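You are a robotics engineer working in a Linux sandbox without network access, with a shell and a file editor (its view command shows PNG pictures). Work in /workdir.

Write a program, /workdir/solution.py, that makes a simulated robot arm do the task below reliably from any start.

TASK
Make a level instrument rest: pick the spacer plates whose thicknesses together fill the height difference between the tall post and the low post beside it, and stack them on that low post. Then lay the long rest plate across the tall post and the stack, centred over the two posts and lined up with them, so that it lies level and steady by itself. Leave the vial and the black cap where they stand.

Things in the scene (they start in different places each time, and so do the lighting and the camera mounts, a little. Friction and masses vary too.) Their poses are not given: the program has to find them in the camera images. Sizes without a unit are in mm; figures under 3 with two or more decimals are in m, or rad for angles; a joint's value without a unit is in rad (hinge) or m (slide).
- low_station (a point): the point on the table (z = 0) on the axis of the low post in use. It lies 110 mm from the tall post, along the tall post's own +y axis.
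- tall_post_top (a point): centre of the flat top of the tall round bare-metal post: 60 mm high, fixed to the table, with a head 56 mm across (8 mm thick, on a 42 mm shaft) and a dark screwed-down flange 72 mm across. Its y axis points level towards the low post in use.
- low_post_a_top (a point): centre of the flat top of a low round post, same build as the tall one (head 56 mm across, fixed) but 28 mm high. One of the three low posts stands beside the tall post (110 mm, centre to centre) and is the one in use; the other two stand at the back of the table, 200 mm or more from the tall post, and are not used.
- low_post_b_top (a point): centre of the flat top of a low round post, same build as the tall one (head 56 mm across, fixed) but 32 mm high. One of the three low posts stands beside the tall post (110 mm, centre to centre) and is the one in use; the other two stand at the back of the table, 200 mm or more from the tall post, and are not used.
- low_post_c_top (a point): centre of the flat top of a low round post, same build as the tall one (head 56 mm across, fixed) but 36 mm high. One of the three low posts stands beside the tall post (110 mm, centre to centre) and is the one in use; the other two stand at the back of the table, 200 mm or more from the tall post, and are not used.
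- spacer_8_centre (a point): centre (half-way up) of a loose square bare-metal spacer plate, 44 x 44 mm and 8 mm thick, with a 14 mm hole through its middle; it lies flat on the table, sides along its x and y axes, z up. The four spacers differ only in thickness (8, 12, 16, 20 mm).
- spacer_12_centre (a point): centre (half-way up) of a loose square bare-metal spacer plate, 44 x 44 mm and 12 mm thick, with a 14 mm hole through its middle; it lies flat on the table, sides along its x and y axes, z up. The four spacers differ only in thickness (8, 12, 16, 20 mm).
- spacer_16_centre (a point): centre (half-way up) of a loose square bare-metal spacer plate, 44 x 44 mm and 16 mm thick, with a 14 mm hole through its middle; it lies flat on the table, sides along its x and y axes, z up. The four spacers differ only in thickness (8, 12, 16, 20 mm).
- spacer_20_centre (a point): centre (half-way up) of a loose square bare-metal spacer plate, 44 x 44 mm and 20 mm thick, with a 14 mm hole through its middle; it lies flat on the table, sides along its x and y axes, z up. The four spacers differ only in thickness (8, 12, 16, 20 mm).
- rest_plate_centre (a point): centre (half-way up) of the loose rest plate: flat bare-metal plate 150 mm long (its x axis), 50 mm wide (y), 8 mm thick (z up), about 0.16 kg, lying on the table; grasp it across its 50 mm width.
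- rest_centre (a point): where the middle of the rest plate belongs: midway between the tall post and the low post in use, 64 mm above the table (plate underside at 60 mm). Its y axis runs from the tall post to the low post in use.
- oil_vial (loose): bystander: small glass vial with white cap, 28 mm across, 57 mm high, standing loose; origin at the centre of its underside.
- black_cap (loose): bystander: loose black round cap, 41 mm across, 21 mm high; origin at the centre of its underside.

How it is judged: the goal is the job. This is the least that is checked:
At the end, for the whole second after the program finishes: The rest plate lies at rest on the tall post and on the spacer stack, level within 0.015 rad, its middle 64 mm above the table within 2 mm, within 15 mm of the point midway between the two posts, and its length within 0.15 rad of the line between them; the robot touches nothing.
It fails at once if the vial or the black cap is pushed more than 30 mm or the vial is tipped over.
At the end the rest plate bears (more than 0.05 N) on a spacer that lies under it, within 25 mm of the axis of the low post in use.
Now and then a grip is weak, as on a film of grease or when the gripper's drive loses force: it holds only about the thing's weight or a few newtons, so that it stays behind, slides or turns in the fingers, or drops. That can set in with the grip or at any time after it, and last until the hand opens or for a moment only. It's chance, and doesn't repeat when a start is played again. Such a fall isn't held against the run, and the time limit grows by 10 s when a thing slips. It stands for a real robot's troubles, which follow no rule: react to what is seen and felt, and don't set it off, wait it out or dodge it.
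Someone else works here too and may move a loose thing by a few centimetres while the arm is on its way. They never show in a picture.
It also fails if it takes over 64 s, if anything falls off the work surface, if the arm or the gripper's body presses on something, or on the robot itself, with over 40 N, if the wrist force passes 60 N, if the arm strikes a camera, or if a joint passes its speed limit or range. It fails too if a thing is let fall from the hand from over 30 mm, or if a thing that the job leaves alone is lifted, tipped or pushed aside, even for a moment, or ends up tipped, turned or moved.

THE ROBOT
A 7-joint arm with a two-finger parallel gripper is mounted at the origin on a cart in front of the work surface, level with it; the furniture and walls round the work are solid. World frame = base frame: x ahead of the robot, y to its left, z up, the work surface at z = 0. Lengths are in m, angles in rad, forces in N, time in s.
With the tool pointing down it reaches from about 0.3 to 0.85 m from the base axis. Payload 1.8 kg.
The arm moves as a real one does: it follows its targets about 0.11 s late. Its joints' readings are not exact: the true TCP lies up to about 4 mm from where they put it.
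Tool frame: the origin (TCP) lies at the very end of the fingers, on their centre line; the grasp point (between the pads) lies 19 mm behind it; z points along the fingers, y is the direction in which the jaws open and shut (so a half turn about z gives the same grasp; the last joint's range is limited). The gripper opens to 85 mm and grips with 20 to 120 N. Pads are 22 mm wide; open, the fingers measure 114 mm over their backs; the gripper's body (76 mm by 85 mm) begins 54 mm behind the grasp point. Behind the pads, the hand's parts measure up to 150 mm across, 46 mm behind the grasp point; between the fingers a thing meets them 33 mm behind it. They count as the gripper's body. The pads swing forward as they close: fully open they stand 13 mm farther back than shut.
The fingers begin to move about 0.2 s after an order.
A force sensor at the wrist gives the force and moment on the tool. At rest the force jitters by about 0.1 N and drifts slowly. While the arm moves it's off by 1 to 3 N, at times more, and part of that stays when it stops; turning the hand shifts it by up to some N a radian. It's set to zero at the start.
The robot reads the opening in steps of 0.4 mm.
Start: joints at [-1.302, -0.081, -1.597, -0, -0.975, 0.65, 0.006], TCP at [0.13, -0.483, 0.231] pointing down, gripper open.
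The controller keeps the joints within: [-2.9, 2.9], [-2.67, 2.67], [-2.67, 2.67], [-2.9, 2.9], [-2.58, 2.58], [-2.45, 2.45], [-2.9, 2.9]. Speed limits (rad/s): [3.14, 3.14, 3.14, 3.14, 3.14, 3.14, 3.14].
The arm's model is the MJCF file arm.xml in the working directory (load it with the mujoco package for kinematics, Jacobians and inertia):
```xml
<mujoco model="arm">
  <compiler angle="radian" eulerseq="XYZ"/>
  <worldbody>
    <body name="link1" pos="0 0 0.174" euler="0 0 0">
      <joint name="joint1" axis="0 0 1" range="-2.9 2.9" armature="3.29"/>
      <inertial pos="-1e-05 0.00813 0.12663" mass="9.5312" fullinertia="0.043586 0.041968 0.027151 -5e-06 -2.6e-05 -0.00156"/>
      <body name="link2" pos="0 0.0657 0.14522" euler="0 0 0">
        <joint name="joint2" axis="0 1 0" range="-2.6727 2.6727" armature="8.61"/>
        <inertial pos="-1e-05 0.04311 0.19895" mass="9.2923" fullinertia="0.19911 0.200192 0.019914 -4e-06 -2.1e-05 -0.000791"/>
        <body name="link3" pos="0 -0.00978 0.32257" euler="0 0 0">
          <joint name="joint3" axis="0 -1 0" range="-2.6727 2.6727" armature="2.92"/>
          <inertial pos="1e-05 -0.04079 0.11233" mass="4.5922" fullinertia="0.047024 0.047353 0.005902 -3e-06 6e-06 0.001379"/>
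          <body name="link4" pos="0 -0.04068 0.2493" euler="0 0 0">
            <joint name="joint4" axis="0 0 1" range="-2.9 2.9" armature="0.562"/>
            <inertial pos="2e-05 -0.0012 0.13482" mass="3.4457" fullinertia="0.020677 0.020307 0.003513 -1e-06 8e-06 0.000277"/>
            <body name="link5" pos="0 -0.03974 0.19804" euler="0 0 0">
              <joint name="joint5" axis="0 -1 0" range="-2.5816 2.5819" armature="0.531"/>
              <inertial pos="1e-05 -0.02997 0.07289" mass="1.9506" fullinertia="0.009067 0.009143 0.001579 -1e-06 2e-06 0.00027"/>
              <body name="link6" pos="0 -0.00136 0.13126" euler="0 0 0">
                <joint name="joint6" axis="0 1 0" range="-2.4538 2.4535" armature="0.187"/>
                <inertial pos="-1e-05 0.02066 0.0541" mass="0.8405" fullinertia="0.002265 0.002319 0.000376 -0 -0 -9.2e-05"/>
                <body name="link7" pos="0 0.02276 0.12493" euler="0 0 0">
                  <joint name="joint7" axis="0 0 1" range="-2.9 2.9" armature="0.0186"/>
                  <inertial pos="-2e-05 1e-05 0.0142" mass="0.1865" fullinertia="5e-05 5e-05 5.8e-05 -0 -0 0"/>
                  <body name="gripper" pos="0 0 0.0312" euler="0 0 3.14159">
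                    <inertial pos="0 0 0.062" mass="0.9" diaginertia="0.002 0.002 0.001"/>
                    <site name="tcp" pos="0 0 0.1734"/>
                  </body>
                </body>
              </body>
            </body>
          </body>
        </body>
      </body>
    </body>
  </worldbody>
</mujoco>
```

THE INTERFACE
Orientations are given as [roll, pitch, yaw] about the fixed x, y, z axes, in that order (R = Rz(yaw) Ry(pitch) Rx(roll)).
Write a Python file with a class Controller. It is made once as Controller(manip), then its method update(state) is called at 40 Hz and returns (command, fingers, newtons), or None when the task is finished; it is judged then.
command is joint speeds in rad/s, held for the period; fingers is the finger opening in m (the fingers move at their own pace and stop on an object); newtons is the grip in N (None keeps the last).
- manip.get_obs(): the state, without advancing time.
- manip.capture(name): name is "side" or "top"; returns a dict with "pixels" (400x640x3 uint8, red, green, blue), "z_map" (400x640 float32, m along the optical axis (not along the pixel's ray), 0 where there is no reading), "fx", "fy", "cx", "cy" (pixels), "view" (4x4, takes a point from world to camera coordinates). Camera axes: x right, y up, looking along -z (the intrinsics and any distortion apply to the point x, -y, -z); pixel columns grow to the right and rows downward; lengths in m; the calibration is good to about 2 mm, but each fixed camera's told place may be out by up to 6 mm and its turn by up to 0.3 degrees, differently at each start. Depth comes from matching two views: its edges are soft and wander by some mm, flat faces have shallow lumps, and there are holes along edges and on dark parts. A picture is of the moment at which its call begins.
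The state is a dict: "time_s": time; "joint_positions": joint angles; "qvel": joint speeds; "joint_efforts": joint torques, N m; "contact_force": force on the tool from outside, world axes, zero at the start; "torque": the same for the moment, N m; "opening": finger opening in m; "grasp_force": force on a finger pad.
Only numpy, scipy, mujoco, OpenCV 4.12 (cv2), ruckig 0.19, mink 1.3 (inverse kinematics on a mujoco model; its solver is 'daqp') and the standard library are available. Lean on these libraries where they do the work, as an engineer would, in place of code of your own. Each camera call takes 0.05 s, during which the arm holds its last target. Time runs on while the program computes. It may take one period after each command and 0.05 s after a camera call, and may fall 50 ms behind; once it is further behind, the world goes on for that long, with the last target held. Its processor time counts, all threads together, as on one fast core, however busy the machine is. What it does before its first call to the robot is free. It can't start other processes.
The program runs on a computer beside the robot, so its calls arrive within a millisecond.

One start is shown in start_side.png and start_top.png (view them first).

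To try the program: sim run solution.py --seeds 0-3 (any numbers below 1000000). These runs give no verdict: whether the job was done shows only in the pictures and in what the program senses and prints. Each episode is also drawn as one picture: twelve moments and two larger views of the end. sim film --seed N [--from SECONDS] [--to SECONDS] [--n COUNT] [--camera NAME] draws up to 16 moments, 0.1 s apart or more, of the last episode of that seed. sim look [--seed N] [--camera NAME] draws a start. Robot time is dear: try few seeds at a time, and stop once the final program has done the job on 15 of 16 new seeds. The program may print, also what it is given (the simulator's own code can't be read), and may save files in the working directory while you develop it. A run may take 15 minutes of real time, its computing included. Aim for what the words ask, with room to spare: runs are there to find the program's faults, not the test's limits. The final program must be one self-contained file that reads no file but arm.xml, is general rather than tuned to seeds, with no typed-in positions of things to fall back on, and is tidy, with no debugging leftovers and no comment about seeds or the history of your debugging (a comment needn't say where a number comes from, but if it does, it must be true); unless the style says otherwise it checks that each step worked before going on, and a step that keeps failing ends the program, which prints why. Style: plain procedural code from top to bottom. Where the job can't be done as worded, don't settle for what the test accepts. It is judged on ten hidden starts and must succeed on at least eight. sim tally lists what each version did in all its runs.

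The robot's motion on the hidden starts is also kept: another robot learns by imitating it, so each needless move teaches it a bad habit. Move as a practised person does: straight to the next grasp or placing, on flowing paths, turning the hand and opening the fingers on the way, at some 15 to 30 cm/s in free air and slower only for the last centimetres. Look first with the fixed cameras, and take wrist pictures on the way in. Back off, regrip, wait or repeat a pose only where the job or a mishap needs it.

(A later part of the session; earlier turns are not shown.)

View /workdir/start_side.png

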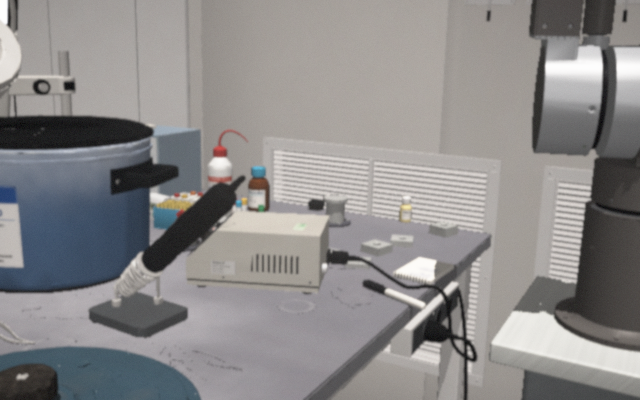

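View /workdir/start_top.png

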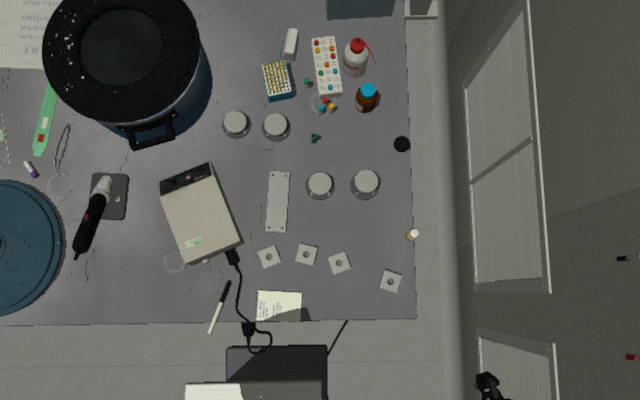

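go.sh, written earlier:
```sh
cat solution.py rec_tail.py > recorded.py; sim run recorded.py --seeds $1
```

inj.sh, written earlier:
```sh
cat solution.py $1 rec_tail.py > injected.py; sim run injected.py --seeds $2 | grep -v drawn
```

```bash
cd /workdir && wc -l solution.py && sed -n 1,520p solution.py
```

```bash
cd /workdir && sed -n 520,1100p solution.py
```

```bash
cd /workdir && cat ed.py go.sh inj.sh inj_off.py inj_swap.py rec_tail.py lg.py; sim tally | tail -40
```

```text
1023 solution.py
"""Build a level instrument rest: stack two spacers on the low post, then lay the plate across.

Things are located in the frame of the top camera, levelled on the table. The small offset between
that frame and the arm's own is learnt during the job: in height by feeling the table, sideways by
looking at things that the fingers have centred.

Functions that take robot time are generators; they yield one command per control period.
A hand pose is (x, y, z, yaw), with the tool pointing down and the jaws closing along yaw.
"""
import itertools
from types import SimpleNamespace

import numpy as np
import cv2
import mink
import mujoco
import ruckig
from numpy.lib.stride_tricks import sliding_window_view
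from scipy.optimize import linear_sum_assignment
from scipy.spatial.transform import Rotation

# The parts: half sizes of the outline, yaws at which to search for it, directions in which the jaws
# may close on it, and how far off its middle they may.
POST = SimpleNamespace(half=(0.028, 0.028), round=True, hole=0.0, yaws=np.zeros(1))
SPACER = SimpleNamespace(half=(0.022, 0.022), round=False, hole=0.007, yaws=np.radians(np.arange(0, 90, 10)),
                         sides=(0.0, np.pi / 2), shifts=(0.0, -0.007, 0.007))
PLATE = SimpleNamespace(half=(0.075, 0.025), round=False, hole=0.0, yaws=np.radians(np.arange(0, 180, 6)),
                        sides=(np.pi / 2,), shifts=np.linspace(-0.045, 0.045, 7))
TALL_HEIGHT = 0.060
LOW_HEIGHTS = (0.028, 0.032, 0.036)
POST_PITCH = 0.110
SPACER_THICKNESSES = (0.008, 0.012, 0.016, 0.020)
PLATE_THICKNESS = 0.008
SEAT_TOLERANCE = 0.010       # a part farther than this from its seat is set down again
STACK_TOLERANCE = 0.014

# The cameras.
SPACER_DEPTH_ERROR = 0.0012  # allowed for in heights seen from above
POST_DEPTH_ERROR = 0.0016
SIDE_SHIFT = 11              # pixels by which the two cameras may disagree
SIDE_PATCH = 24              # pixels within which a spacer lies of its centre

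# The arm.
PERIOD = 0.025
START_JOINTS = np.array([-1.302, -0.081, -1.597, 0.0, -0.975, 0.65, 0.006])
SPEED, ACCELERATION, JERK = 0.28, 1.0, 7.0
TURN_SPEED, TURN_ACCELERATION, TURN_JERK = 2.1, 7.0, 55.0
LIFT_SPEED = 0.22
CAREFUL = 0.045              # speed where the hand might meet something
CREEP = 0.022                # speed where it is meant to
SLOWING = 3.5                # descent speed gained per metre above a slow stretch
LOWEST_CRUISE = 0.06
JOINT_SPEED, WRIST_RANGE = 2.8, 2.6
WRIST_BEND = 0.2             # joint 6, nearly straight so that the wrist hides little from above
STIFFNESS = 10000.0          # of the hand against a surface, beyond what the joints show
SAG = 0.0013                 # by which the hand is lower than its joints say, at the posts
TOUCH_FORCE, BUMP_FORCE = 3.0, 9.0

# The gripper.
GRIP = 30.0
PLAYS = (0.034, 0.027, 0.020)  # by which the fingers may open wider than a part
TIP_CLEARANCE = 0.0015

MOST_MISHAPS = 6


class Part(SimpleNamespace):
    """A loose part; two are equal only if they are the same one."""
    __eq__, __ne__ = object.__eq__, object.__ne__


class Axes(ruckig.InputParameter):
    """State, limits and target of axes that move together, with their own trajectory generator."""

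    def __init__(self, speed, acceleration, jerk):
        super().__init__(len(speed))
        self.max_velocity, self.max_acceleration, self.max_jerk = speed, acceleration, jerk
        self.generator, self.output = ruckig.Ruckig(len(speed), PERIOD), ruckig.OutputParameter(len(speed))


class Mishap(Exception):
    """A step went wrong; look at the scene again and retry."""


class Slip(Mishap):
    """The part stayed where it was picked; grip it again."""


class Failure(Exception):
    """The job cannot go on."""


def wrap(angle, period):
    return (angle + period / 2) % period - period / 2


def direction(yaw):
    return np.array([np.cos(yaw), np.sin(yaw)])


def distance(a, b):
    return float(np.hypot(a[0] - b[0], a[1] - b[1]))


# ---------------------------------------------------------------- pictures

def make_camera(frame, pose):
    """Pinhole camera at the given camera-to-world pose, with a ray per pixel for unit depth."""
    k = np.array([[frame["fx"], 0, -frame["cx"]], [0, -frame["fy"], -frame["cy"]], [0, 0, -1]])
    rows, cols = np.indices(frame["z_map"].shape)
    rays = np.dstack([cols, rows, np.ones_like(rows)]) @ (pose[:3, :3] @ np.linalg.inv(k)).T
    return SimpleNamespace(origin=pose[:3, 3], rays=rays.astype(np.float32), matrix=k @ np.linalg.inv(pose)[:3])


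def project(camera, points):
    pixels = np.asarray(points) @ camera.matrix[:, :3].T + camera.matrix[:, 3]
    return pixels[..., :2] / pixels[..., 2:]


def mean_depth(frames):
    depths = np.array([frame["z_map"] for frame in frames])
    return depths.sum(0) / np.maximum((depths > 0).sum(0), 1).astype(np.float32)


def levelled_camera(frames):
    """The camera, its tilt and height corrected so that the table comes out at z = 0."""
    pose = np.linalg.inv(frames[0]["view"])
    told = make_camera(frames[0], pose)
    points = (told.origin + told.rays[::3, ::3] * mean_depth(frames)[::3, ::3, None]).reshape(-1, 3)
    reach = np.hypot(points[:, 0], points[:, 1])
    points = points[(abs(points[:, 2]) < 0.02) & (reach > 0.3) & (reach < 1.0)]
    basis = np.c_[points[:, :2], np.ones(len(points))]
    on_table = np.ones(len(points), bool)
    for band in (0.008, 0.005, 0.004, 0.003, 0.003):
        plane = np.linalg.lstsq(basis[on_table], points[on_table, 2], rcond=None)[0]
        on_table = abs(basis @ plane - points[:, 2]) < band
    pose[:3, :3] = Rotation.from_rotvec([-plane[1], plane[0], 0]).as_matrix() @ pose[:3, :3]
    pose[2, 3] -= plane @ [pose[0, 3], pose[1, 3], 1]
    return make_camera(frames[0], pose)


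def make_picture(camera, frames):
    """Log brightness and height of each pixel. Pixels without depth get the camera's own height."""
    grey = np.mean([cv2.cvtColor(frame["pixels"], cv2.COLOR_RGB2GRAY) for frame in frames], 0, np.float32)
    height = np.float32(camera.origin[2]) + camera.rays[..., 2] * mean_depth(frames)
    return SimpleNamespace(camera=camera, shade=np.log(grey + 10), height=cv2.medianBlur(height, 3))


def plan_view(picture, image, centre, z, cells, step):
    """Resample an image on a level grid at height z: columns along x, rows along y."""
    corner = np.asarray(centre) - cells * step
    grid = np.array([[step, 0, corner[0]], [0, step, corner[1]], [0, 0, z], [0, 0, 1]])
    return cv2.warpPerspective(image, picture.camera.matrix @ grid, (2 * cells + 1,) * 2,
                               flags=cv2.INTER_LINEAR | cv2.WARP_INVERSE_MAP, borderMode=cv2.BORDER_REPLICATE)


def plan_grid(cells, step):
    y, x = np.mgrid[-cells:cells + 1, -cells:cells + 1].astype(np.float32) * step
    return x, y


def slope(image):
    return np.dstack([cv2.Sobel(image, cv2.CV_32F, dx, 1 - dx, scale=1 / 8) for dx in (1, 0)])


def saturate(edges, knee):
    return edges / np.sqrt((edges ** 2).sum(2, keepdims=True) + knee ** 2)


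def edge_distance(shape, yaw, x, y):
    """Distance from the outline of a part centred on the origin; negative on the metal."""
    radius = np.hypot(x, y)
    if shape.round:
        return radius - shape.half[0]
    cos, sin = float(np.cos(yaw)), float(np.sin(yaw))
    outside = np.maximum(abs(x * cos + y * sin) - shape.half[0], abs(y * cos - x * sin) - shape.half[1])
    return np.maximum(outside, shape.hole - radius) if shape.hole else outside


# ---------------------------------------------------------------- finding parts from above

def hidden_cells(picture, centre, z, cells, step):
    """Cells of a plan view that lie behind the arm, with a rim for the soft edges of the depth."""
    high = plan_view(picture, picture.height, centre, z, cells, step) > z + 0.07
    return cv2.dilate(high.astype(np.uint8), np.ones((2 * round(0.004 / step) + 1,) * 2)) > 0


def outline_scores(picture, shape, z, centre, reach, yaws, step):
    """Share of a bright part's outline that is seen, for each yaw and each cell round centre."""
    half, span = int(np.hypot(*shape.half) / step) + 3, round(reach / step)
    edges = saturate(slope(plan_view(picture, picture.shade, centre, z, half + span, step)) / step, 20.0)
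    edges[hidden_cells(picture, centre, z, half + span, step)] = 0
    x, y = plan_grid(half, step)
    scores = []
    for yaw in yaws:
        template = slope(np.clip(0.5 - edge_distance(shape, yaw, x, y) / (1.5 * step), 0, 1))
        scores.append(cv2.matchTemplate(edges, template / np.linalg.norm(template, axis=2).sum(), cv2.TM_CCORR))
    return np.array(scores)


def best_cell(scores, centre, yaws, step):
    turn, row, col = np.unravel_index(scores.argmax(), scores.shape)
    xy = centre + (np.array([col, row]) - scores.shape[1] // 2) * step
    return SimpleNamespace(xy=xy, yaw=float(yaws[turn]), score=float(scores.max()))


def refine(picture, shape, z, xy, yaw):
    yaws = [0.0] if shape.round else yaw + np.linspace(-1, 1, 9) * 0.6 * shape.yaws[1]
    return best_cell(outline_scores(picture, shape, z, xy, 0.004, yaws, 0.001), xy, yaws, 0.001)


def face_heights(picture, shape, z, xy, yaw):
    """Heights over a part's top face, away from its edges, and their places along the part."""
    cells = int(np.hypot(*shape.half) / 0.002)
    x, y = plan_grid(cells, 0.002)
    face = edge_distance(shape, yaw, x, y) < -(0.004 if shape.hole else 0.008)
    return plan_view(picture, picture.height, xy, z, cells, 0.002)[face], (x * np.cos(yaw) + y * np.sin(yaw))[face]


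def face_height(picture, shape, z, xy, yaw):
    return float(np.median(face_heights(picture, shape, z, xy, yaw)[0]))


def visible_share(picture, shape, z, xy, yaw):
    cells = int(np.hypot(*shape.half) / 0.002)
    outline = abs(edge_distance(shape, yaw, *plan_grid(cells, 0.002))) < 0.0015
    return 1 - hidden_cells(picture, xy, z, cells, 0.002)[outline].mean()


def slide_on_ray(camera, xy, z_from, z_to):
    """Where a point seen at one height would lie if it were at another."""
    return xy + (camera.origin[:2] - xy) * (z_to - z_from) / (camera.origin[2] - z_from)


def find_parts(picture, shape, z, centre, reach, count):
    """The best matches of an outline whose top is about at height z, each with its measured top."""
    step = 0.004 if shape is PLATE else 0.003
    scores = outline_scores(picture, shape, z, centre, reach, shape.yaws, step)
    x, y = plan_grid(scores.shape[1] // 2, step)
    found = []
    for _ in range(count):
        rough = best_cell(scores, centre, shape.yaws, step)
        scores[:, np.hypot(centre[0] + x - rough.xy[0], centre[1] + y - rough.xy[1]) < 0.03] = -1
        top = face_height(picture, shape, z, rough.xy, rough.yaw)
        if 0.003 < top < 0.1:
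            part = refine(picture, shape, top, slide_on_ray(picture.camera, rough.xy, z, top), rough.yaw)
            part.top = face_height(picture, shape, top, part.xy, part.yaw)
            found.append(part)
    return found


# ---------------------------------------------------------------- spacers seen from the side

def side_edges(picture):
    """Brightness edges, with a third channel marking black things in front and whatever is beyond the table."""
    beyond = ((picture.height < -0.012) | (picture.height > 0.2)).astype(np.uint8)
    unknown = cv2.morphologyEx(beyond, cv2.MORPH_OPEN, np.ones((5, 5))) > 0
    unknown |= cv2.erode(picture.shade, np.ones((5, 5))) < np.median(picture.shade) - 1.1
    edges = saturate(slope(picture.shade), 0.05)
    edges[unknown] = 0
    return np.dstack([edges, unknown.astype(np.float32)])


def shifted_edges(edges, pixel):
    """For each half pixel near the given one, the edges under every shift that the camera's error allows."""
    cells = 2 * (SIDE_SHIFT + SIDE_PATCH)
    crop = np.array([[0.5, 0, pixel[0] - cells / 2], [0, 0.5, pixel[1] - cells / 2]])
    fine = cv2.warpAffine(edges, crop, (2 * cells + 1,) * 2, flags=cv2.INTER_CUBIC | cv2.WARP_INVERSE_MAP)
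    return sliding_window_view(fine, (4 * SIDE_SHIFT + 1,) * 2, axis=(0, 1))


def line_score(shifted, start, end, samples):
    """Pixels of a line that are seen as an edge (signed), and pixels of it that cannot be judged."""
    col, row = np.rint(2 * (start + np.outer(samples, end - start) + SIDE_PATCH)).astype(int).T
    along, way = shifted[row, col].mean(0), end - start
    return np.array([along[0] * way[1] - along[1] * way[0], along[2] * np.hypot(*way)])


def box_scores(edges, camera, xy, yaw, thickness):
    """How much of the edges of a spacer of the given thickness is seen, for each shift of the image."""
    centre = project(camera, [*xy, 0.0])
    shifted = shifted_edges(edges, centre)
    corners = xy + np.hypot(*SPACER.half) * direction(yaw + np.pi / 4 + np.arange(5) * np.pi / 2).T
    scores = 0
    for a, b in zip(corners, corners[1:]):
        near = ((a + b) / 2 - xy) @ (camera.origin[:2] - xy) > 0
        for z in (thickness, 0.0) if near else (thickness,):
            ends = project(camera, [[*a, z], [*b, z]]) - centre
            seen, unknown = line_score(shifted, *ends, np.linspace(0.18, 0.82, 8))
            scores = scores + (abs(seen) if near else seen) + 0.35 * unknown
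    rim = xy + SPACER.hole * direction(np.arange(9) * np.pi / 4).T
    rim = project(camera, np.c_[rim, np.full(9, thickness)]) - centre
    seen, unknown = sum(line_score(shifted, a, b, [0.5]) for a, b in zip(rim, rim[1:]))
    return scores + abs(seen) + 0.35 * unknown


def identify_spacers(top, side, found):
    """Give each spacer its thickness, from its edges in the side view and its height from above.

    The soft depth makes a spacer read about a tenth too thin, and is too rough to decide alone.
    """
    edges = side_edges(side)
    places = [[slide_on_ray(top.camera, s.xy, s.top, t) for t in SPACER_THICKNESSES] for s in found]
    evidence = [[box_scores(edges, side.camera, xy, s.yaw, t) / 5 - 0.5 * ((s.top - 0.9 * t) / SPACER_DEPTH_ERROR) ** 2
                 for xy, t in zip(row, SPACER_THICKNESSES)] for s, row in zip(found, places)]
    order = max(itertools.permutations(range(4)),
                key=lambda order: sum(evidence[i][k] for i, k in enumerate(order)).max())
    return [make_part(SPACER, SPACER_THICKNESSES[k], places[i][k], found[i].yaw) for i, k in enumerate(order)]


# ---------------------------------------------------------------- the scene

def make_part(shape, thickness, xy, yaw):
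    """A loose part. base is the height of its underside."""
    name = "rest plate" if shape is PLATE else f"{thickness * 1000:.0f} mm spacer"
    return Part(name=name, shape=shape, thickness=thickness, xy=xy, yaw=yaw, base=0.0, tilt=0.0, jaws=None, bumps=0)


def find_posts(picture):
    """The tall post, the low post beside it, and the odds of each height for that one, given the spare ones."""
    posts = [p for p in find_parts(picture, POST, 0.04, np.array([0.55, 0.0]), 0.45, 6) if p.score > 0.6]
    tall = [p for p in posts if abs(p.top - TALL_HEIGHT) < 0.008]
    lows = [p for p in posts if LOW_HEIGHTS[0] - 0.008 < p.top < LOW_HEIGHTS[-1] + 0.008][:3]
    if not tall or not lows:
        raise Failure("cannot find the posts")
    lows.sort(key=lambda p: distance(p.xy, tall[0].xy))
    if abs(distance(lows[0].xy, tall[0].xy) - POST_PITCH) > 0.008:
        raise Failure("no low post stands beside the tall post")
    odds = dict.fromkeys(LOW_HEIGHTS, 0.0)
    for heights in itertools.permutations(LOW_HEIGHTS):
        misfit = sum((post.top + 0.001 - height) ** 2 for post, height in zip(lows, heights))
        odds[heights[0]] += np.exp(-0.5 * misfit / POST_DEPTH_ERROR ** 2)
    return tall[0], lows[0], odds


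def fixed_obstacles(picture, scene):
    """Points on everything that stands up from the table, the loose parts excepted."""
    camera, height = picture.camera, picture.height[::2, ::2]
    rays = camera.rays[::2, ::2]
    points = camera.origin + rays * ((height - camera.origin[2]) / rays[..., 2])[..., None]
    points = points[(height > 0.006) & (height < 0.4) & (points[..., 0] > 0.28)]
    points = points[np.hypot(*(points[:, :2] - scene.middle).T) < 0.45]
    for part in scene.spacers + [scene.plate]:
        beside = edge_distance(part.shape, part.yaw, *(points[:, :2] - part.xy).T) > 0.012
        points = points[beside | (points[:, 2] > part.thickness + 0.008)]
    return points


def survey(robot):
    """Find everything with the fixed cameras."""
    frames = [robot.manip.capture(name) for name in ["top"] * 6 + ["side"] * 2]
    top = make_picture(levelled_camera(frames[:6]), frames[:6])
    side = make_picture(make_camera(frames[6], np.linalg.inv(frames[6]["view"])), frames[6:])
    tall, low, low_odds = find_posts(top)
    middle = (tall.xy + low.xy) / 2
    spacers = [s for s in find_parts(top, SPACER, 0.014, middle, 0.32, 4) if s.score > 0.6 and s.top < 0.026]
    plates = [p for p in find_parts(top, PLATE, PLATE_THICKNESS, middle, 0.28, 1) if p.score > 0.5]
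    if len(spacers) < 4 or not plates:
        raise Failure("cannot find the four spacers and the rest plate")
    scene = SimpleNamespace(
        top=top, low=low, tall=tall, low_odds=low_odds, middle=middle,
        line=np.arctan2(*(low.xy - tall.xy)[::-1]), spacers=identify_spacers(top, side, spacers),
        plate=make_part(PLATE, PLATE_THICKNESS, plates[0].xy, plates[0].yaw), built=[])
    scene.fixed = fixed_obstacles(top, scene)
    return scene


def obstacles(scene, ignore=None):
    points = [scene.fixed]
    for part in scene.spacers + [scene.plate]:
        if part is not ignore:
            x, y = plan_grid(20, 0.004)
            on = edge_distance(part.shape, part.yaw, x, y) < 0.001
            points.append(np.c_[x[on], y[on], np.zeros(on.sum())] + [*part.xy, part.base + part.thickness])
    return np.vstack(points)


def droop(part):
    """How far the low end of a tilted part lies below its middle."""
    return part.shape.half[0] * abs(part.tilt)


def hand_boxes(opening, part=None):
    """Boxes round the hand and its load: half length along the jaws, half width, corner radius, height over TCP."""
    fingers = opening / 2 + 0.015, 0.012, 0.0, 0.0
    linkage = max(opening / 2 + 0.0325, 0.069), 0.020, 0.0, 0.040
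    body = 0.043, 0.040, 0.025, 0.065
    load = [(part.shape.half[1], part.shape.half[0], 0.0, -droop(part))] if part else []
    return np.array([fingers, linkage, body] + load)


def box_gaps(points, xy, yaw, boxes):
    """For each box, the sideways gap to each point and the TCP height at which it would rest on it."""
    length, width, radius, height = boxes.T[..., None]
    along = abs((points[:, :2] - xy) @ direction(yaw)) - length + radius
    across = abs((points[:, :2] - xy) @ direction(yaw + np.pi / 2)) - width + radius
    gaps = np.where((along > 0) & (across > 0), np.hypot(along, across), np.maximum(along, across)) - radius
    return gaps, points[:, 2] - height


def headroom(points, start, goal, boxes):
    """Lowest safe TCP height at every centimetre of the straight way between two hand poses."""
    points = points[np.hypot(*(points[:, :2] - (start[:2] + goal[:2]) / 2).T) < distance(start, goal) / 2 + 0.1]
    count = int(max(distance(start, goal) / 0.01, abs(goal[3] - start[3]) / 0.15)) + 2
    heights = []
    for pose in np.linspace(start, goal, count):
        gaps, rests = box_gaps(points, pose[:2], pose[3], boxes)
        heights.append(rests[gaps < 0.010].max(initial=0.0))
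    return np.array(heights)


def choose_grasp(scene, part, hand_yaw):
    """A grasp with room both round the part and beside the hand; by choice central and with little turning."""
    points = obstacles(scene, ignore=part)
    points = points[np.hypot(*(points[:, :2] - part.xy).T) < 0.13]
    length, width = 2 * np.array(part.shape.half)
    grasps = []
    for side, play, shift in itertools.product(part.shape.sides, PLAYS, part.shape.shifts):
        yaw = reachable_yaw(part.yaw + side, np.pi, hand_yaw, part.xy)
        xy = part.xy + shift * direction(yaw + np.pi / 2)
        gaps, rests = box_gaps(points, xy, yaw, hand_boxes(width + play))
        clearance = gaps[rests > part.base + 0.003].min(initial=0.05) - 0.006 * part.bumps
        merit = (min(clearance, play / 2, 0.012) + 0.08 * play + 0.05 * min(clearance, 0.025)
                 - 0.012 * abs(shift) / length - 0.002 * abs(yaw - hand_yaw))
        tight_z = rests[gaps < 0.006 * (1 + part.bumps)].max(initial=0.0)
        grasps.append(SimpleNamespace(xy=xy, yaw=yaw, opening=width + play, merit=merit, tight_z=tight_z))
    return max(grasps, key=lambda grasp: grasp.merit)


def low_height(scene):
    return max(scene.low_odds, key=scene.low_odds.get)


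def stack_height(scene):
    return low_height(scene) + sum(part.thickness for part in scene.built if part.shape is SPACER)


def partner(scene, spacer, post_height):
    """The other spacer that brings this one up to the tall post's height, if there is one."""
    rest = TALL_HEIGHT - post_height - spacer.thickness
    return next((s for s in scene.spacers if s is not spacer and abs(s.thickness - rest) < 0.001), None)


def plan_job(scene, hand_yaw):
    """The parts in their order. The thicker spacer goes first, and by choice suits any likely post height."""
    def merit(pair):
        suits = sum(odds for height, odds in scene.low_odds.items() if partner(scene, pair[0], height))
        ease = sum(choose_grasp(scene, s, hand_yaw).merit - 0.01 * distance(s.xy, scene.low.xy) for s in pair)
        return suits / sum(scene.low_odds.values()) + ease

    pairs = [(s, partner(scene, s, low_height(scene))) for s in scene.spacers]
    return [*max(((a, b) for a, b in pairs if b and a.thickness > b.thickness), key=merit), scene.plate]


def weigh_post_height(scene, felt, hand_yaw):
    """Settle the low post's height by where a spacer came to bear, and with that the spacers to use."""
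    felt -= sum(spacer.thickness for spacer in scene.built)
    for height in LOW_HEIGHTS:
        scene.low_odds[height] *= np.exp(-0.5 * ((felt - height) / 0.0009) ** 2) + 0.001
    second = partner(scene, scene.plan[0], low_height(scene))
    if second:
        scene.plan[1] = second
    elif not scene.built:
        scene.plan = plan_job(scene, hand_yaw)
    else:
        raise Failure(f"the low post is {low_height(scene) * 1000:.0f} mm high, which the first spacer does not suit")


def seat_of(scene, part):
    return scene.middle if part.shape is PLATE else scene.low.xy


# ---------------------------------------------------------------- moving the arm

def make_robot(manip):
    model = mujoco.MjModel.from_xml_path("arm.xml")
    return SimpleNamespace(
        manip=manip, state=None, target=mink.Configuration(model), actual=mink.Configuration(model),
        task=mink.FrameTask("tcp", "site", position_cost=1.0, orientation_cost=0.3),
        posture=mink.PostureTask(model, cost=0.05 * np.eye(7)[5]),
        flat=Axes([SPEED, SPEED, TURN_SPEED], [ACCELERATION, ACCELERATION, TURN_ACCELERATION],
                       [JERK, JERK, TURN_JERK]),
        lift=Axes([LIFT_SPEED], [ACCELERATION], [JERK]), bend=Axes([0.35], [1.5], [12.0]),
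        fingers=0.085, home=None, rest_force=np.zeros(3), offset=np.zeros(2), table_z=None)


def set_at_rest(axes, position):
    axes.control_interface = ruckig.ControlInterface.Position
    axes.current_position = axes.target_position = list(position)
    axes.target_velocity = [0.0] * len(position)
    axes.current_velocity = axes.current_acceleration = [0.0] * len(position)


def advance(axes):
    """Move the axes on by one period towards their target; returns the time still needed."""
    try:
        axes.generator.update(axes, axes.output)
    except ruckig.RuckigError:
        # Rounding can defeat the timing of several axes to end together; each alone always has a solution.
        axes.synchronization = ruckig.Synchronization.No
        axes.generator.update(axes, axes.output)
    axes.output.pass_to_input(axes)
    return max(axes.output.trajectory.duration - axes.output.time, 0.0)


def measured_pose(robot):
    robot.actual.update(robot.state["joint_positions"])
    tcp = robot.actual.get_transform_frame_to_world("tcp", "site").as_matrix()
    return np.r_[tcp[:3, 3], np.arctan2(tcp[1, 1], tcp[0, 1])]


def commanded_pose(robot):
    x, y, yaw = robot.flat.current_position
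    return np.array([x, y, robot.lift.current_position[0], yaw])


def start_path(robot):
    """Start from the arm's own joint targets; until it first moves it sags a little below them."""
    robot.target.update(START_JOINTS)
    robot.home = robot.target.get_transform_frame_to_world("tcp", "site").translation()
```

```text
    robot.home = robot.target.get_transform_frame_to_world("tcp", "site").translation()
    set_at_rest(robot.flat, [*robot.home[:2], START_JOINTS[0] - START_JOINTS[6] - np.pi / 2])
    set_at_rest(robot.lift, robot.home[2:])
    set_at_rest(robot.bend, START_JOINTS[5:6])
    robot.bend.target_position = [WRIST_BEND]


def reachable_yaw(yaw, period, near, xy):
    """The yaw, give or take whole periods, nearest to the present one within the last joint's range."""
    neutral = np.arctan2(xy[1], xy[0]) - np.pi / 2
    choices = near + wrap(yaw - near, period) + period * np.arange(-2, 3)
    return float(min(choices[abs(choices - neutral) < WRIST_RANGE], key=lambda choice: abs(choice - near)))


def tip_setback(opening):
    """How far the fingertips stand behind the TCP; the pads swing on links 57.5 mm long."""
    return 0.0572 - np.sqrt(0.0575 ** 2 - (opening / 2 - 0.0055) ** 2)


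def felt_force(robot):
    """Outside force on the hand, less the sensor's slowly changing bias."""
    return robot.state["contact_force"] - robot.rest_force


def step(robot):
    """One control period along the path; returns the time that the level move still needs."""
    time_left = advance(robot.flat)
    advance(robot.lift)
    advance(robot.bend)
    robot.posture.set_target(np.full(7, robot.bend.current_position[0]))
    pose = commanded_pose(robot)
    turn = mink.SO3.from_rpy_radians(np.pi, 0.0, pose[3] + np.pi / 2)
    robot.task.set_target(mink.SE3.from_rotation_and_translation(turn, pose[:3]))
    speeds = mink.solve_ik(robot.target, [robot.task, robot.posture], PERIOD, "daqp", damping=1e-8)
    speeds /= max(1.0, abs(speeds).max() / JOINT_SPEED)
    robot.target.integrate_inplace(speeds, PERIOD)
    robot.rest_force += 0.1 * np.clip(felt_force(robot), -1.5, 1.5)
    yield speeds, robot.fingers, GRIP
    return time_left


def carry_on(robot, seconds):
    for _ in range(round(seconds / PERIOD)):
        yield from step(robot)


def steer_height(robot, z, speed=LIFT_SPEED):
    """Head for height z, going down no faster than speed, and stop there."""
    lift = robot.lift
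    above = lift.current_position[0] - z
    lift.target_position, lift.target_velocity = [z], [0.0]
    lift.control_interface = ruckig.ControlInterface.Position
    if above > 0.005:
        lift.target_velocity = [-min(speed, CAREFUL + SLOWING * max(height_ahead(robot) - z, 0))]
        lift.control_interface = ruckig.ControlInterface.Velocity


def height_ahead(robot):
    """Height a moment from now; a change of speed takes about that long."""
    return robot.lift.current_position[0] + 0.1 * robot.lift.current_velocity[0]


def brake(robot):
    """Let the hand come to rest about where its speed carries it."""
    flat, lift = robot.flat, robot.lift
    flat.target_position = list(np.add(flat.current_position, np.multiply(flat.current_velocity, 0.17)))
    steer_height(robot, lift.current_position[0] + 0.17 * lift.current_velocity[0])


def stop_pressing(robot):
    """Take the target back to where the lagging hand is; returns the height at which it met the surface."""
    z = measured_pose(robot)[2]
    set_at_rest(robot.lift, [z])
    return z + felt_force(robot)[2] / STIFFNESS


def plan_route(robot, points, goal, boxes, careful_z=-np.inf, creep_z=-np.inf, hover=0.0):
    """An arch over the obstacles to the goal pose, whose level move ends hover above those at the goal.

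    The descent is slow below careful_z and slower still below creep_z.
    """
    start = commanded_pose(robot)
    route = SimpleNamespace(goal=goal, careful_z=careful_z, creep_z=creep_z, time_left=0.0,
                            leave=-np.inf, entry=start[2], cruise=start[2], underway=False, descending=False,
                            arrived=False)
    if distance(start, goal) > 0.003 or abs(goal[3] - start[3]) > 0.1:
        heights = headroom(points + [*robot.offset, robot.table_z or 0.0], start, goal, boxes)
        route.time_left = np.inf
        route.entry = max(heights[-4:].max() + hover, goal[2])
        route.cruise = max(heights.max() + 0.025, route.entry, LOWEST_CRUISE)
        if start[2] < heights.max() + 0.005:
            route.leave = min(max(heights[:4].max() - 0.015, start[2] + 0.006), route.cruise - 0.005)
    return route


def descent_speed(route, z):
    careful = CAREFUL + SLOWING * np.maximum(z - route.careful_z, 0)
    return np.minimum(np.minimum(careful, CREEP + SLOWING * np.maximum(z - route.creep_z, 0)), LIFT_SPEED)


def follow(robot, route):
    """One period on a route: the rise, the level move and the descent overlap."""
    x, y, z, _ = commanded_pose(robot)
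    if not route.underway and z >= route.leave:
        route.underway = True
        way = np.abs(route.goal[:2] - [x, y]) + 1e-6
        robot.flat.max_velocity = [SPEED * way.max() / np.hypot(*way)] * 2 + [TURN_SPEED]
        robot.flat.target_position = list(route.goal[[0, 1, 3]])
        robot.flat.synchronization = ruckig.Synchronization.Phase
    drop = max(z - route.entry, 0.0)
    drop_time = drop * np.mean(1 / descent_speed(route, np.linspace(route.entry, z, 8)))
    route.descending |= route.time_left < 0.15 + min(drop_time, 0.45)
    speed = descent_speed(route, height_ahead(robot))
    if not route.descending:
        speed = min(speed, drop / (route.time_left + 0.2))
    steer_height(robot, route.goal[2] if route.descending else route.cruise, speed)
    flat_time = yield from step(robot)
    if route.underway:
        route.time_left = flat_time
    route.arrived = route.time_left == 0 and abs(commanded_pose(robot)[2] - route.goal[2]) < 0.0003


def look(robot, scene, count):
    return make_picture(scene.top.camera, [robot.manip.capture("top") for _ in range(count)])


# ---------------------------------------------------------------- looking again

def height_evidence(picture, part, xy, yaw):
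    """Positive if the visible heights speak for the part being at the given pose rather than where it was."""
    cells, top = 45, part.base + part.thickness
    x, y = plan_grid(cells, 0.003)
    heights = plan_view(picture, picture.height, part.xy, top, cells, 0.003)
    raised = np.clip((heights - part.base) / part.thickness, 0, 1) - 0.5
    old = edge_distance(part.shape, part.yaw, x, y) < 0
    new = edge_distance(part.shape, yaw, x + part.xy[0] - xy[0], y + part.xy[1] - xy[1]) < 0
    return (raised * (new.astype(int) - old))[~hidden_cells(picture, part.xy, top, cells, 0.003)].sum()


def follow_part(scene, picture, part):
    """Update a part's pose if what shows of it beside the arm has moved; returns whether it has."""
    top, step = part.base + part.thickness, 0.003
    yaws = part.yaw + part.shape.yaws[1] * np.arange(-4, 5)
    scores = outline_scores(picture, part.shape, top, part.xy, 0.045, yaws, step)
    middle = scores.shape[1] // 2
    x, y = plan_grid(middle, step)
    for other in scene.spacers:
        if other is not part:
            scores[:, np.hypot(part.xy[0] + x - other.xy[0], part.xy[1] + y - other.xy[1]) < 0.035] = -1
    seen = best_cell(scores, part.xy, yaws, step)
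    unmoved = scores[3:6, middle - 1:middle + 2, middle - 1:middle + 2].max()
    if seen.score < max(unmoved + 0.04, 0.15 if part.shape is PLATE else 0.5):
        return False
    seen = refine(picture, part.shape, top, seen.xy, seen.yaw)
    if (seen.score < 0.65 * visible_share(picture, part.shape, top, seen.xy, seen.yaw)
            or height_evidence(picture, part, seen.xy, seen.yaw) < 5):
        return False
    print(f"The {part.name} has been moved by {distance(part.xy, seen.xy) * 1000:.0f} mm.")
    part.xy, part.yaw = seen.xy, seen.yaw
    return True


def follow_parts(scene, picture):
    """Keep track of the parts that lie on the table; returns whether any has moved."""
    return any([follow_part(scene, picture, part) for part in scene.spacers + [scene.plate] if not part.base])


def learn_offset(robot, jaws, seen_xy):
    """Where a part is seen that the jaws have centred tells the camera's offset along their direction."""
    yaw = jaws[3]
    change = (jaws[:2] - seen_xy - robot.offset) @ direction(yaw)
    if abs(change) < 0.018:
        robot.offset += change * direction(yaw)


def check_stack(robot, scene, picture):
    """See that the spacer last set down lies on its seat, once the arm lets the camera see it."""
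    spacer, top = scene.built[-1], stack_height(scene)
    if spacer.jaws is None or visible_share(picture, SPACER, top, spacer.xy, spacer.yaw) < 0.7:
        return
    yaws = spacer.yaw + np.radians([-3, 0, 3])
    seen = best_cell(outline_scores(picture, SPACER, top, spacer.xy, 0.022, yaws, 0.001), spacer.xy, yaws, 0.001)
    print("DBG stack", seen.score, (seen.xy - spacer.xy).round(4), face_height(picture, SPACER, top, seen.xy, spacer.yaw) - top)
    if seen.score > 0.55:
        if len(scene.built) == 1:
            learn_offset(robot, spacer.jaws, seen.xy)
        spacer.xy, spacer.jaws = seen.xy, None
        if distance(spacer.xy, scene.low.xy) > STACK_TOLERANCE:
            raise Mishap(f"the {spacer.name} lies off the middle of the low post")
    elif face_height(picture, SPACER, top, spacer.xy, spacer.yaw) < top - 0.008:
        raise Mishap(f"the {spacer.name} is not on the low post")


def check_plate_in_hand(robot, scene):
    """See where the gripped plate lies, from the end that shows beside the hand."""
    plate, hand, picture = scene.plate, measured_pose(robot), look(robot, scene, 1)
    top, yaws = plate.base + plate.thickness, [hand[3] + np.pi / 2]
    seen = best_cell(outline_scores(picture, PLATE, top, plate.xy, 0.012, yaws, 0.001), plate.xy, yaws, 0.001)
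    print("DBG inhand", seen.score, visible_share(picture, PLATE, top, seen.xy, seen.yaw), (seen.xy - plate.xy).round(4))
    if seen.score > max(0.15, 0.7 * visible_share(picture, PLATE, top, seen.xy, seen.yaw)):
        plate.xy = seen.xy
        learn_offset(robot, hand, plate.xy)


def find_plate_again(scene, picture):
    """Find the plate on the table or on the posts; returns whether it is accounted for."""
    plate = scene.plate
    found = find_parts(picture, PLATE, TALL_HEIGHT + PLATE_THICKNESS, scene.middle, 0.04, 1)
    if not found or found[0].score < 0.5 or found[0].top < TALL_HEIGHT:
        found += find_parts(picture, PLATE, 0.015, scene.middle, 0.28, 1)
    seen = max(found, key=lambda p: p.score, default=None)
    if seen is None or seen.score < 0.45:
        return False
    heights, along = face_heights(picture, PLATE, seen.top, seen.xy, seen.yaw)
    tilt = (np.median(heights[along > 0.025]) - np.median(heights[along < -0.025])) / 0.092
    plate.xy, plate.yaw, plate.tilt = seen.xy, seen.yaw, tilt if abs(tilt) > 0.1 else 0.0
    plate.base = seen.top - PLATE_THICKNESS if seen.top > PLATE_THICKNESS + 0.004 else 0.0
    print("DBG plate", seen.score, seen.top, tilt, (seen.xy - scene.middle).round(4), wrap(seen.yaw - scene.line, np.pi))
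    return True


def find_spacers_again(scene, picture, handled):
    """Find the spacers on the table and on the low post; returns whether all are accounted for."""
    found = [s for s in find_parts(picture, SPACER, 0.014, scene.middle, 0.32, 6)
             if s.score > 0.55 and distance(s.xy, scene.low.xy) > 0.03
             and s.top > scene.fixed[np.hypot(*(scene.fixed[:, :2] - s.xy).T) < 0.012, 2].max(initial=0.0)]
    sought = [s for s in scene.spacers
              if s is handled or visible_share(picture, SPACER, s.base + s.thickness, s.xy, s.yaw) > 0.9]
    costs = [[min(distance(s.xy, f.xy), 0.1) / 0.02 + abs(f.top - s.thickness) / 0.004 for f in found] for s in sought]
    matches = dict(zip(*linear_sum_assignment(np.reshape(costs, (len(sought), len(found))))))
    missing = [s for i, s in enumerate(sought) if i not in matches]
    for i, k in matches.items():
        spacer, seen = sought[i], found[k]
        spacer.xy, spacer.yaw = seen.xy, seen.yaw
        spacer.base = seen.top - spacer.thickness if seen.top > spacer.thickness + 0.004 else 0.0
    stacked = [s for s in scene.plan[:2] if s in missing or (s in scene.built and s not in sought)]
    if stacked != scene.plan[:len(stacked)] or any(s not in stacked for s in missing):
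        return False
    scene.built = stacked
    plate = scene.plate
    if not stacked or edge_distance(PLATE, plate.yaw, *(scene.low.xy - plate.xy)) < 0.02:
        return True
    spacer, top = stacked[-1], stack_height(scene)
    seen = find_parts(picture, SPACER, top, scene.low.xy, 0.03, 1)
    if not seen or abs(seen[0].top - top) > 0.005:
        return False
    spacer.xy, spacer.yaw, spacer.base = seen[0].xy, seen[0].yaw, top - spacer.thickness
    if distance(spacer.xy, scene.low.xy) > SEAT_TOLERANCE:
        scene.built.pop()
    return True


def plate_is_seated(scene):
    plate = scene.plate
    return (abs(plate.base - TALL_HEIGHT) < 0.005 and not plate.tilt and abs(wrap(plate.yaw - scene.line, np.pi)) < 0.08
            and distance(plate.xy, scene.middle) < SEAT_TOLERANCE)


def stand_back(robot, scene, point, way):
    """Move the hand up and towards its start, out of the top camera's view of the given point."""
    hand = commanded_pose(robot)
    xy = point + min(way / distance(robot.home, point), 1.0) * (robot.home[:2] - point)
    goal = np.r_[xy, 0.1, reachable_yaw(hand[3], np.pi, hand[3], xy)]
    route = plan_route(robot, obstacles(scene), goal, hand_boxes(robot.fingers))
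    route.leave = max(route.leave, 0.03)
    goal[2] = route.cruise = max(route.cruise, goal[2])
    while not route.arrived:
        yield from follow(robot, route)


def take_stock(robot, scene, handled):
    """After a mishap, stand back and see where the loose parts lie and how much of the rest stands."""
    for spacer in scene.spacers:
        spacer.jaws = None
    point = handled.xy
    for way in (0.22, 0.42):
        yield from stand_back(robot, scene, point, way)
        picture = look(robot, scene, 4)
        if find_plate_again(scene, picture) and find_spacers_again(scene, picture, handled):
            if len(scene.built) == 2 and plate_is_seated(scene):
                scene.built.append(scene.plate)
            return
    raise Failure("not all of the parts can be found lying flat")


# ---------------------------------------------------------------- the job

def grip_height(robot, part):
    return robot.table_z + part.base + TIP_CLEARANCE - tip_setback(2 * part.shape.half[1])


def plan_reach(robot, scene, part):
    """The route to a grasp. Until the table has been felt, it goes on down past the part's underside."""
    grasp = choose_grasp(scene, part, commanded_pose(robot)[3])
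    robot.fingers = grasp.opening
    tips_down = (robot.table_z or 0.0) + part.base - tip_setback(grasp.opening)
    careful_z = max(tips_down + part.thickness + droop(part) + 0.002, grasp.tight_z)
    if robot.table_z is None:
        z, creep_z = tips_down - 0.007, tips_down + 0.005
    else:
        z, creep_z = grip_height(robot, part), -np.inf
    return plan_route(robot, obstacles(scene), np.r_[grasp.xy + robot.offset, z, grasp.yaw],
                      hand_boxes(grasp.opening), careful_z, creep_z, hover=0.025)


def glance(robot, scene, part, route):
    """A look on the way in; returns the route, mended if a part has moved or the camera's offset is learnt."""
    picture, offset = look(robot, scene, 1), robot.offset.copy()
    if scene.built:
        check_stack(robot, scene, picture)
    if follow_parts(scene, picture):
        return plan_reach(robot, scene, part)
    route.goal[:2] += robot.offset - offset
    robot.flat.target_position = list(route.goal[[0, 1, 3]])
    return route


def reach_for(robot, scene, part):
    """Bring the open fingers down round a part; the first time, on until they feel the table."""
    route = plan_reach(robot, scene, part)
    # The first spacer is seen until shortly before the hand arrives; the stack and the plate only then.
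    glance_time = 0.1 if scene.built else 0.7
    glanced = distance(commanded_pose(robot), route.goal) < 0.04
    while not route.arrived:
        yield from follow(robot, route)
        if commanded_pose(robot)[2] < route.creep_z and felt_force(robot)[2] > TOUCH_FORCE:
            robot.table_z = stop_pressing(robot) + tip_setback(robot.state["opening"]) - part.base
            steer_height(robot, grip_height(robot, part))
            yield from carry_on(robot, 0.1)
            return
        if np.linalg.norm(felt_force(robot)) > BUMP_FORCE:
            stop_pressing(robot)
            part.bumps += 1
            raise Mishap(f"the hand met something on the way to the {part.name}")
        if not glanced and route.time_left < glance_time:
            glanced, route = True, glance(robot, scene, part, route)
    if robot.table_z is None:
        raise Failure("the fingers did not find the table")


def close_on(robot, scene, part):
    """Grip the part, and check by the opening and the force that it is held."""
    width, wide = 2 * part.shape.half[1], robot.state["opening"]
    robot.fingers = width - 0.012
    yield from step(robot)
    if scene.built and scene.built[-1].jaws is not None:
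        check_stack(robot, scene, look(robot, scene, 2))
    for _ in range(round(0.7 / PERIOD)):
        if width + 0.004 < robot.state["opening"] < wide - 0.004 and felt_force(robot)[2] > BUMP_FORCE:
            set_at_rest(robot.lift, [measured_pose(robot)[2] + 0.008])
            raise Mishap(f"a closing finger came down on something at the {part.name}")
        gripping = robot.state["grasp_force"] > 0.7 * GRIP
        yield from step(robot)
        if gripping:
            break
    if abs(robot.state["opening"] - width) > 0.003:
        raise Mishap(f"the fingers did not close squarely on the {part.name}")
    if robot.state["grasp_force"] < 0.5 * GRIP:
        raise Slip(f"the grip on the {part.name} is weak")
    if part.shape is PLATE:
        check_plate_in_hand(robot, scene)


def let_go(robot, part, gap):
    """Open the fingers, and wait until they stand the given gap clear of the part."""
    width = 2 * part.shape.half[1]
    robot.fingers = width + PLAYS[0]
    for _ in range(round(1.5 / PERIOD)):
        yield from step(robot)
        if robot.state["opening"] > width + gap:
            return
    raise Failure("the fingers do not open")


def rise_from_obstacle(robot, route):
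    """The carried part has met something: stop, rise, and go on higher."""
    hand = measured_pose(robot)
    set_at_rest(robot.flat, [*hand[:2], commanded_pose(robot)[3]])
    stop_pressing(robot)
    route.cruise = route.entry = hand[2] + 0.03
    if route.cruise > 0.2:
        raise Failure("the way to the posts is blocked")
    route.underway, route.descending, route.time_left = False, False, np.inf
    steer_height(robot, route.cruise)
    yield from carry_on(robot, 0.4)


def carry(robot, scene, part, seat, seat_z, yaw):
    """Carry the gripped part to a seat and lower it until it bears.

    Returns the height at which it did, and whether the grip was so steady that this can be trusted.
    """
    width, picked, grip = 2 * part.shape.half[1], measured_pose(robot), robot.state["grasp_force"]
    off_centre = (part.xy + robot.offset - picked[:2]) @ direction(picked[3] + np.pi / 2)
    xy = seat + robot.offset - off_centre * direction(yaw + np.pi / 2)
    above_underside = picked[2] - part.base + SAG
    contact = above_underside + seat_z
    route = plan_route(robot, obstacles(scene, ignore=part), np.r_[xy, contact - 0.008, yaw], hand_boxes(width, part),
                       contact + droop(part) + 0.007, contact + 0.002, hover=0.018)
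    steady = grip > 0.85 * GRIP and not part.base
    while True:
        yield from follow(robot, route)
        hand, force = measured_pose(robot), felt_force(robot)
        if robot.state["opening"] < width - 0.003:
            if hand[2] < picked[2] + 0.022 and distance(hand, picked) < 0.015 and not part.base:
                raise Slip(f"the {part.name} stayed behind")
            part.xy, part.base = hand[:2] - robot.offset, 0.0
            raise Mishap(f"the {part.name} fell from the fingers")
        over_seat = route.time_left == 0 and hand[2] < contact + droop(part) + 0.025
        if over_seat and force[2] > (TOUCH_FORCE if hand[2] < contact + 0.006 else BUMP_FORCE):
            break
        steady &= abs(robot.state["grasp_force"] - grip) < 3.5 and not route.arrived
        if route.arrived:
            break
        if np.linalg.norm(force) > 2 * BUMP_FORCE and hand[2] > picked[2] + 0.003:
            yield from rise_from_obstacle(robot, route)
    part.xy, part.yaw, part.base, part.tilt = seat, yaw + np.pi / 2, seat_z, 0.0
    return stop_pressing(robot) - above_underside, steady


def set_down(robot, scene, part):
    """Lay the part on the rest; a spacer that proves to be the wrong one goes back where it lay."""
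    lay_xy, hand_yaw, seat = part.xy, commanded_pose(robot)[3], seat_of(scene, part)
    yaw = reachable_yaw(scene.line + np.pi / 2, np.pi if part.shape is PLATE else np.pi / 2, hand_yaw, seat)
    felt, steady = yield from carry(robot, scene, part, seat, stack_height(scene), yaw)
    if steady and part.shape is SPACER:
        weigh_post_height(scene, felt, yaw)
    part.base = stack_height(scene)
    print(f"DBG {part.name} set down {(felt - part.base) * 1000:.1f} mm", steady)
    if part is not scene.plan[len(scene.built)]:
        print(f"The low post is {low_height(scene) * 1000:.0f} mm high, so the {part.name} goes back.")
        yield from carry(robot, scene, part, lay_xy, 0.0, hand_yaw)
        yield from let_go(robot, part, 0.002)
        return
    part.jaws = measured_pose(robot)
    robot.fingers = 2 * part.shape.half[1] + PLAYS[0]
    yield from step(robot)
    follow_parts(scene, look(robot, scene, 1))
    yield from let_go(robot, part, 0.002)
    if abs(felt - part.base) > (0.006 if steady else part.thickness):
        raise Mishap(f"the {part.name} did not bear at the expected height")
    scene.built.append(part)


def plate_slope(scene, picture):
    """Slope of the seated plate, from how much each post has grown; the depth's fixed lumps cancel."""
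    tops = []
    for post, height in ((scene.tall, TALL_HEIGHT), (scene.low, low_height(scene))):
        xy = post.xy + 0.05 * (scene.middle - post.xy)
        grown = plan_view(picture, picture.height - scene.top.height, xy, (height + TALL_HEIGHT) / 2, 5, 0.002)
        tops.append(height + np.median(grown))
    print("DBG level", (tops[0] - tops[1]) / POST_PITCH, tops)
    return (tops[0] - tops[1]) / POST_PITCH


def inspect(robot, scene):
    """Withdraw, and see that the plate lies where it should."""
    yield from stand_back(robot, scene, scene.middle, 0.2)
    picture = look(robot, scene, 4)
    if not (find_plate_again(scene, picture) and plate_is_seated(scene)):
        scene.built.pop()
        raise Mishap("the rest plate does not lie where it should")
    if abs(plate_slope(scene, picture)) > 0.027:
        raise Failure("the rest plate does not look level")


def do_job(robot):
    try:
        start_path(robot)
        scene = survey(robot)
        scene.plan = plan_job(scene, commanded_pose(robot)[3])
        print("DBG", low_height(scene), np.log(list(scene.low_odds.values())).round(1), [(p.name, p.xy.round(3)) for p in scene.plan])
        mishaps = 0
        while len(scene.built) < len(scene.plan):
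            part = scene.plan[len(scene.built)]
            try:
                yield from reach_for(robot, scene, part)
                yield from close_on(robot, scene, part)
                yield from set_down(robot, scene, part)
                if part is scene.plate:
                    yield from inspect(robot, scene)
            except Mishap as mishap:
                print(f"At {robot.state['time_s']:.1f} s {mishap}.")
                mishaps += 1
                if mishaps > MOST_MISHAPS:
                    raise Failure(f"{mishaps} things have gone wrong; the last: {mishap}") from mishap
                brake(robot)
                yield from let_go(robot, part, 0.01)
                if not isinstance(mishap, Slip):
                    yield from take_stock(robot, scene, part)
        print("The rest is built.")
    except Failure as failure:
        print(f"Stopped: {failure}.")


class Controller:
    def __init__(self, manip):
        cv2.setNumThreads(1)
        self.robot = make_robot(manip)
        self.job = do_job(self.robot)

    def update(self, state):
        self.robot.state = state
        return next(self.job, None)
```

```text
s=open('solution.py').read()
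def rep(a,b):
    global s
    assert s.count(a)==1,(s.count(a),a); s=s.replace(a,b)
def between(a,b,new):
    global s
    i=s.index(a); j=s.index(b,i); s=s[:i]+new+s[j:]
def save(): open('solution.py','w').write(s)
cat solution.py rec_tail.py > recorded.py; sim run recorded.py --seeds $1
cat solution.py $1 rec_tail.py > injected.py; sim run injected.py --seeds $2 | grep -v drawn

_c=carry; _done=set()
def carry(robot,scene,part,seat,z,yaw):
    if part.name in _done or len(scene.built)==1: return (yield from _c(robot,scene,part,seat,z,yaw))
    _done.add(part.name); r=yield from _c(robot,scene,part,seat+[0,.016 if part.shape is SPACER else -.013],z,yaw); part.xy=seat; return r

_w=weigh_post_height; _fp=find_posts
def find_posts(p):
    t,l,o=_fp(p); return t,l,{.028:.2,.032:.8,.036:1e-6}
def weigh_post_height(scene,felt,y):
    if scene.built: _w(scene,felt,y)


import pickle as _p, os as _os, time as _t
_Base = Controller
class _M:
    def __init__(s, m, pics): s.m = m; s.pics = pics
    def get_obs(s): return s.m.get_obs()
    def capture(s, n):
        o = s.m.get_obs(); f = s.m.capture(n); s.pics.append((n, o, f)); return f
class Controller(_Base):
    def __init__(s, m):
        s.pics = []; s.log = []; super().__init__(_M(m, s.pics)); s.scene=None
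    def update(s, st):
        r = super().update(st); rb = s.robot
        if s.job.gi_frame is not None: s.scene = s.job.gi_frame.f_locals.get('scene')
        if r is not None:
            s.log.append(dict(st, v=r[0], f=r[1], p=commanded_pose(rb), m=measured_pose(rb), cmd=rb.target.q.copy(), felt=felt_force(rb), off=rb.offset.copy(), tz=rb.table_z))
        else:
            _os.makedirs('rec', exist_ok=True)
            n = 'rec/%d.pkl' % int(abs(s.pics[0][2]['view'][0, 3]) * 1e7)
            _p.dump((s.log, [(a, b, dict(f, z_map=(np.clip(f['z_map'],0,3)*2e4).astype(np.uint16))) for a, b, f in s.pics[:46]]), open(n, 'wb')); print('REC', n, 'offset', (rb.offset*1e3).round(1), 'table_z', rb.table_z)
        return r
import pickle,sys,numpy as np
np.set_printoptions(precision=1,suppress=True,linewidth=220)
log,pics=pickle.load(open('rec/%s.pkl'%sys.argv[1],'rb')); a,b,n=map(float,sys.argv[2:5])
for i,l in enumerate(log):
    t=l['time_s']
    if a<=t<=b and i%n==0: print('%.3f'%t,l['p'][:3]*1e3,'%.2f'%l['p'][3],(l['m']-l['p'])[:3]*1e3,l['contact_force'],l['felt'],'%.1f %.1f %.1f'%(l['f']*1e3,l['opening']*1e3,l['grasp_force']), (l['joint_positions']*1e3 if t<1.2 else ''))
version 1, grab.py: 4 runs, on seeds 0-3; peak wrist force 1 N, highest fall 0 mm, largest shift of a thing to be left alone 0 mm
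version 2, exp1.py: 1 runs, on seeds 1; peak wrist force 12 N, highest fall 0 mm, largest shift of a thing to be left alone 0 mm
version 3, recorded.py: 2 runs, on seeds 0-1; peak wrist force 62 N, highest fall 0 mm, largest shift of a thing to be left alone 0 mm
version 4, recorded.py: 2 runs, on seeds 0-1; peak wrist force 14 N, highest fall 0 mm, largest shift of a thing to be left alone 0 mm
version 5, recorded.py: 6 runs, on seeds 2-7; peak wrist force 61 N, highest fall 0 mm, largest shift of a thing to be left alone 0 mm
version 6, recorded.py: 8 runs, on seeds 2-3,8-13; peak wrist force 30 N, highest fall 4 mm, largest shift of a thing to be left alone 0 mm
version 7, grab.py: 16 runs, on seeds 100-115; peak wrist force 1 N, highest fall 0 mm, largest shift of a thing to be left alone 0 mm
version 8, recorded.py: 7 runs, on seeds 3,9,11,14-17; peak wrist force 16 N, highest fall 0 mm, largest shift of a thing to be left alone 0 mm
version 9, recorded.py: 6 runs, on seeds 3,16,18-21; peak wrist force 14 N, highest fall 0 mm, largest shift of a thing to be left alone 0 mm
version 10, injected.py: 1 runs, on seeds 21; peak wrist force 17 N, highest fall 0 mm, largest shift of a thing to be left alone 0 mm
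version 11, injected.py: 1 runs, on seeds 17; peak wrist force 34 N, highest fall 0 mm, largest shift of a thing to be left alone 0 mm
The program as it stands hasn't run.
```

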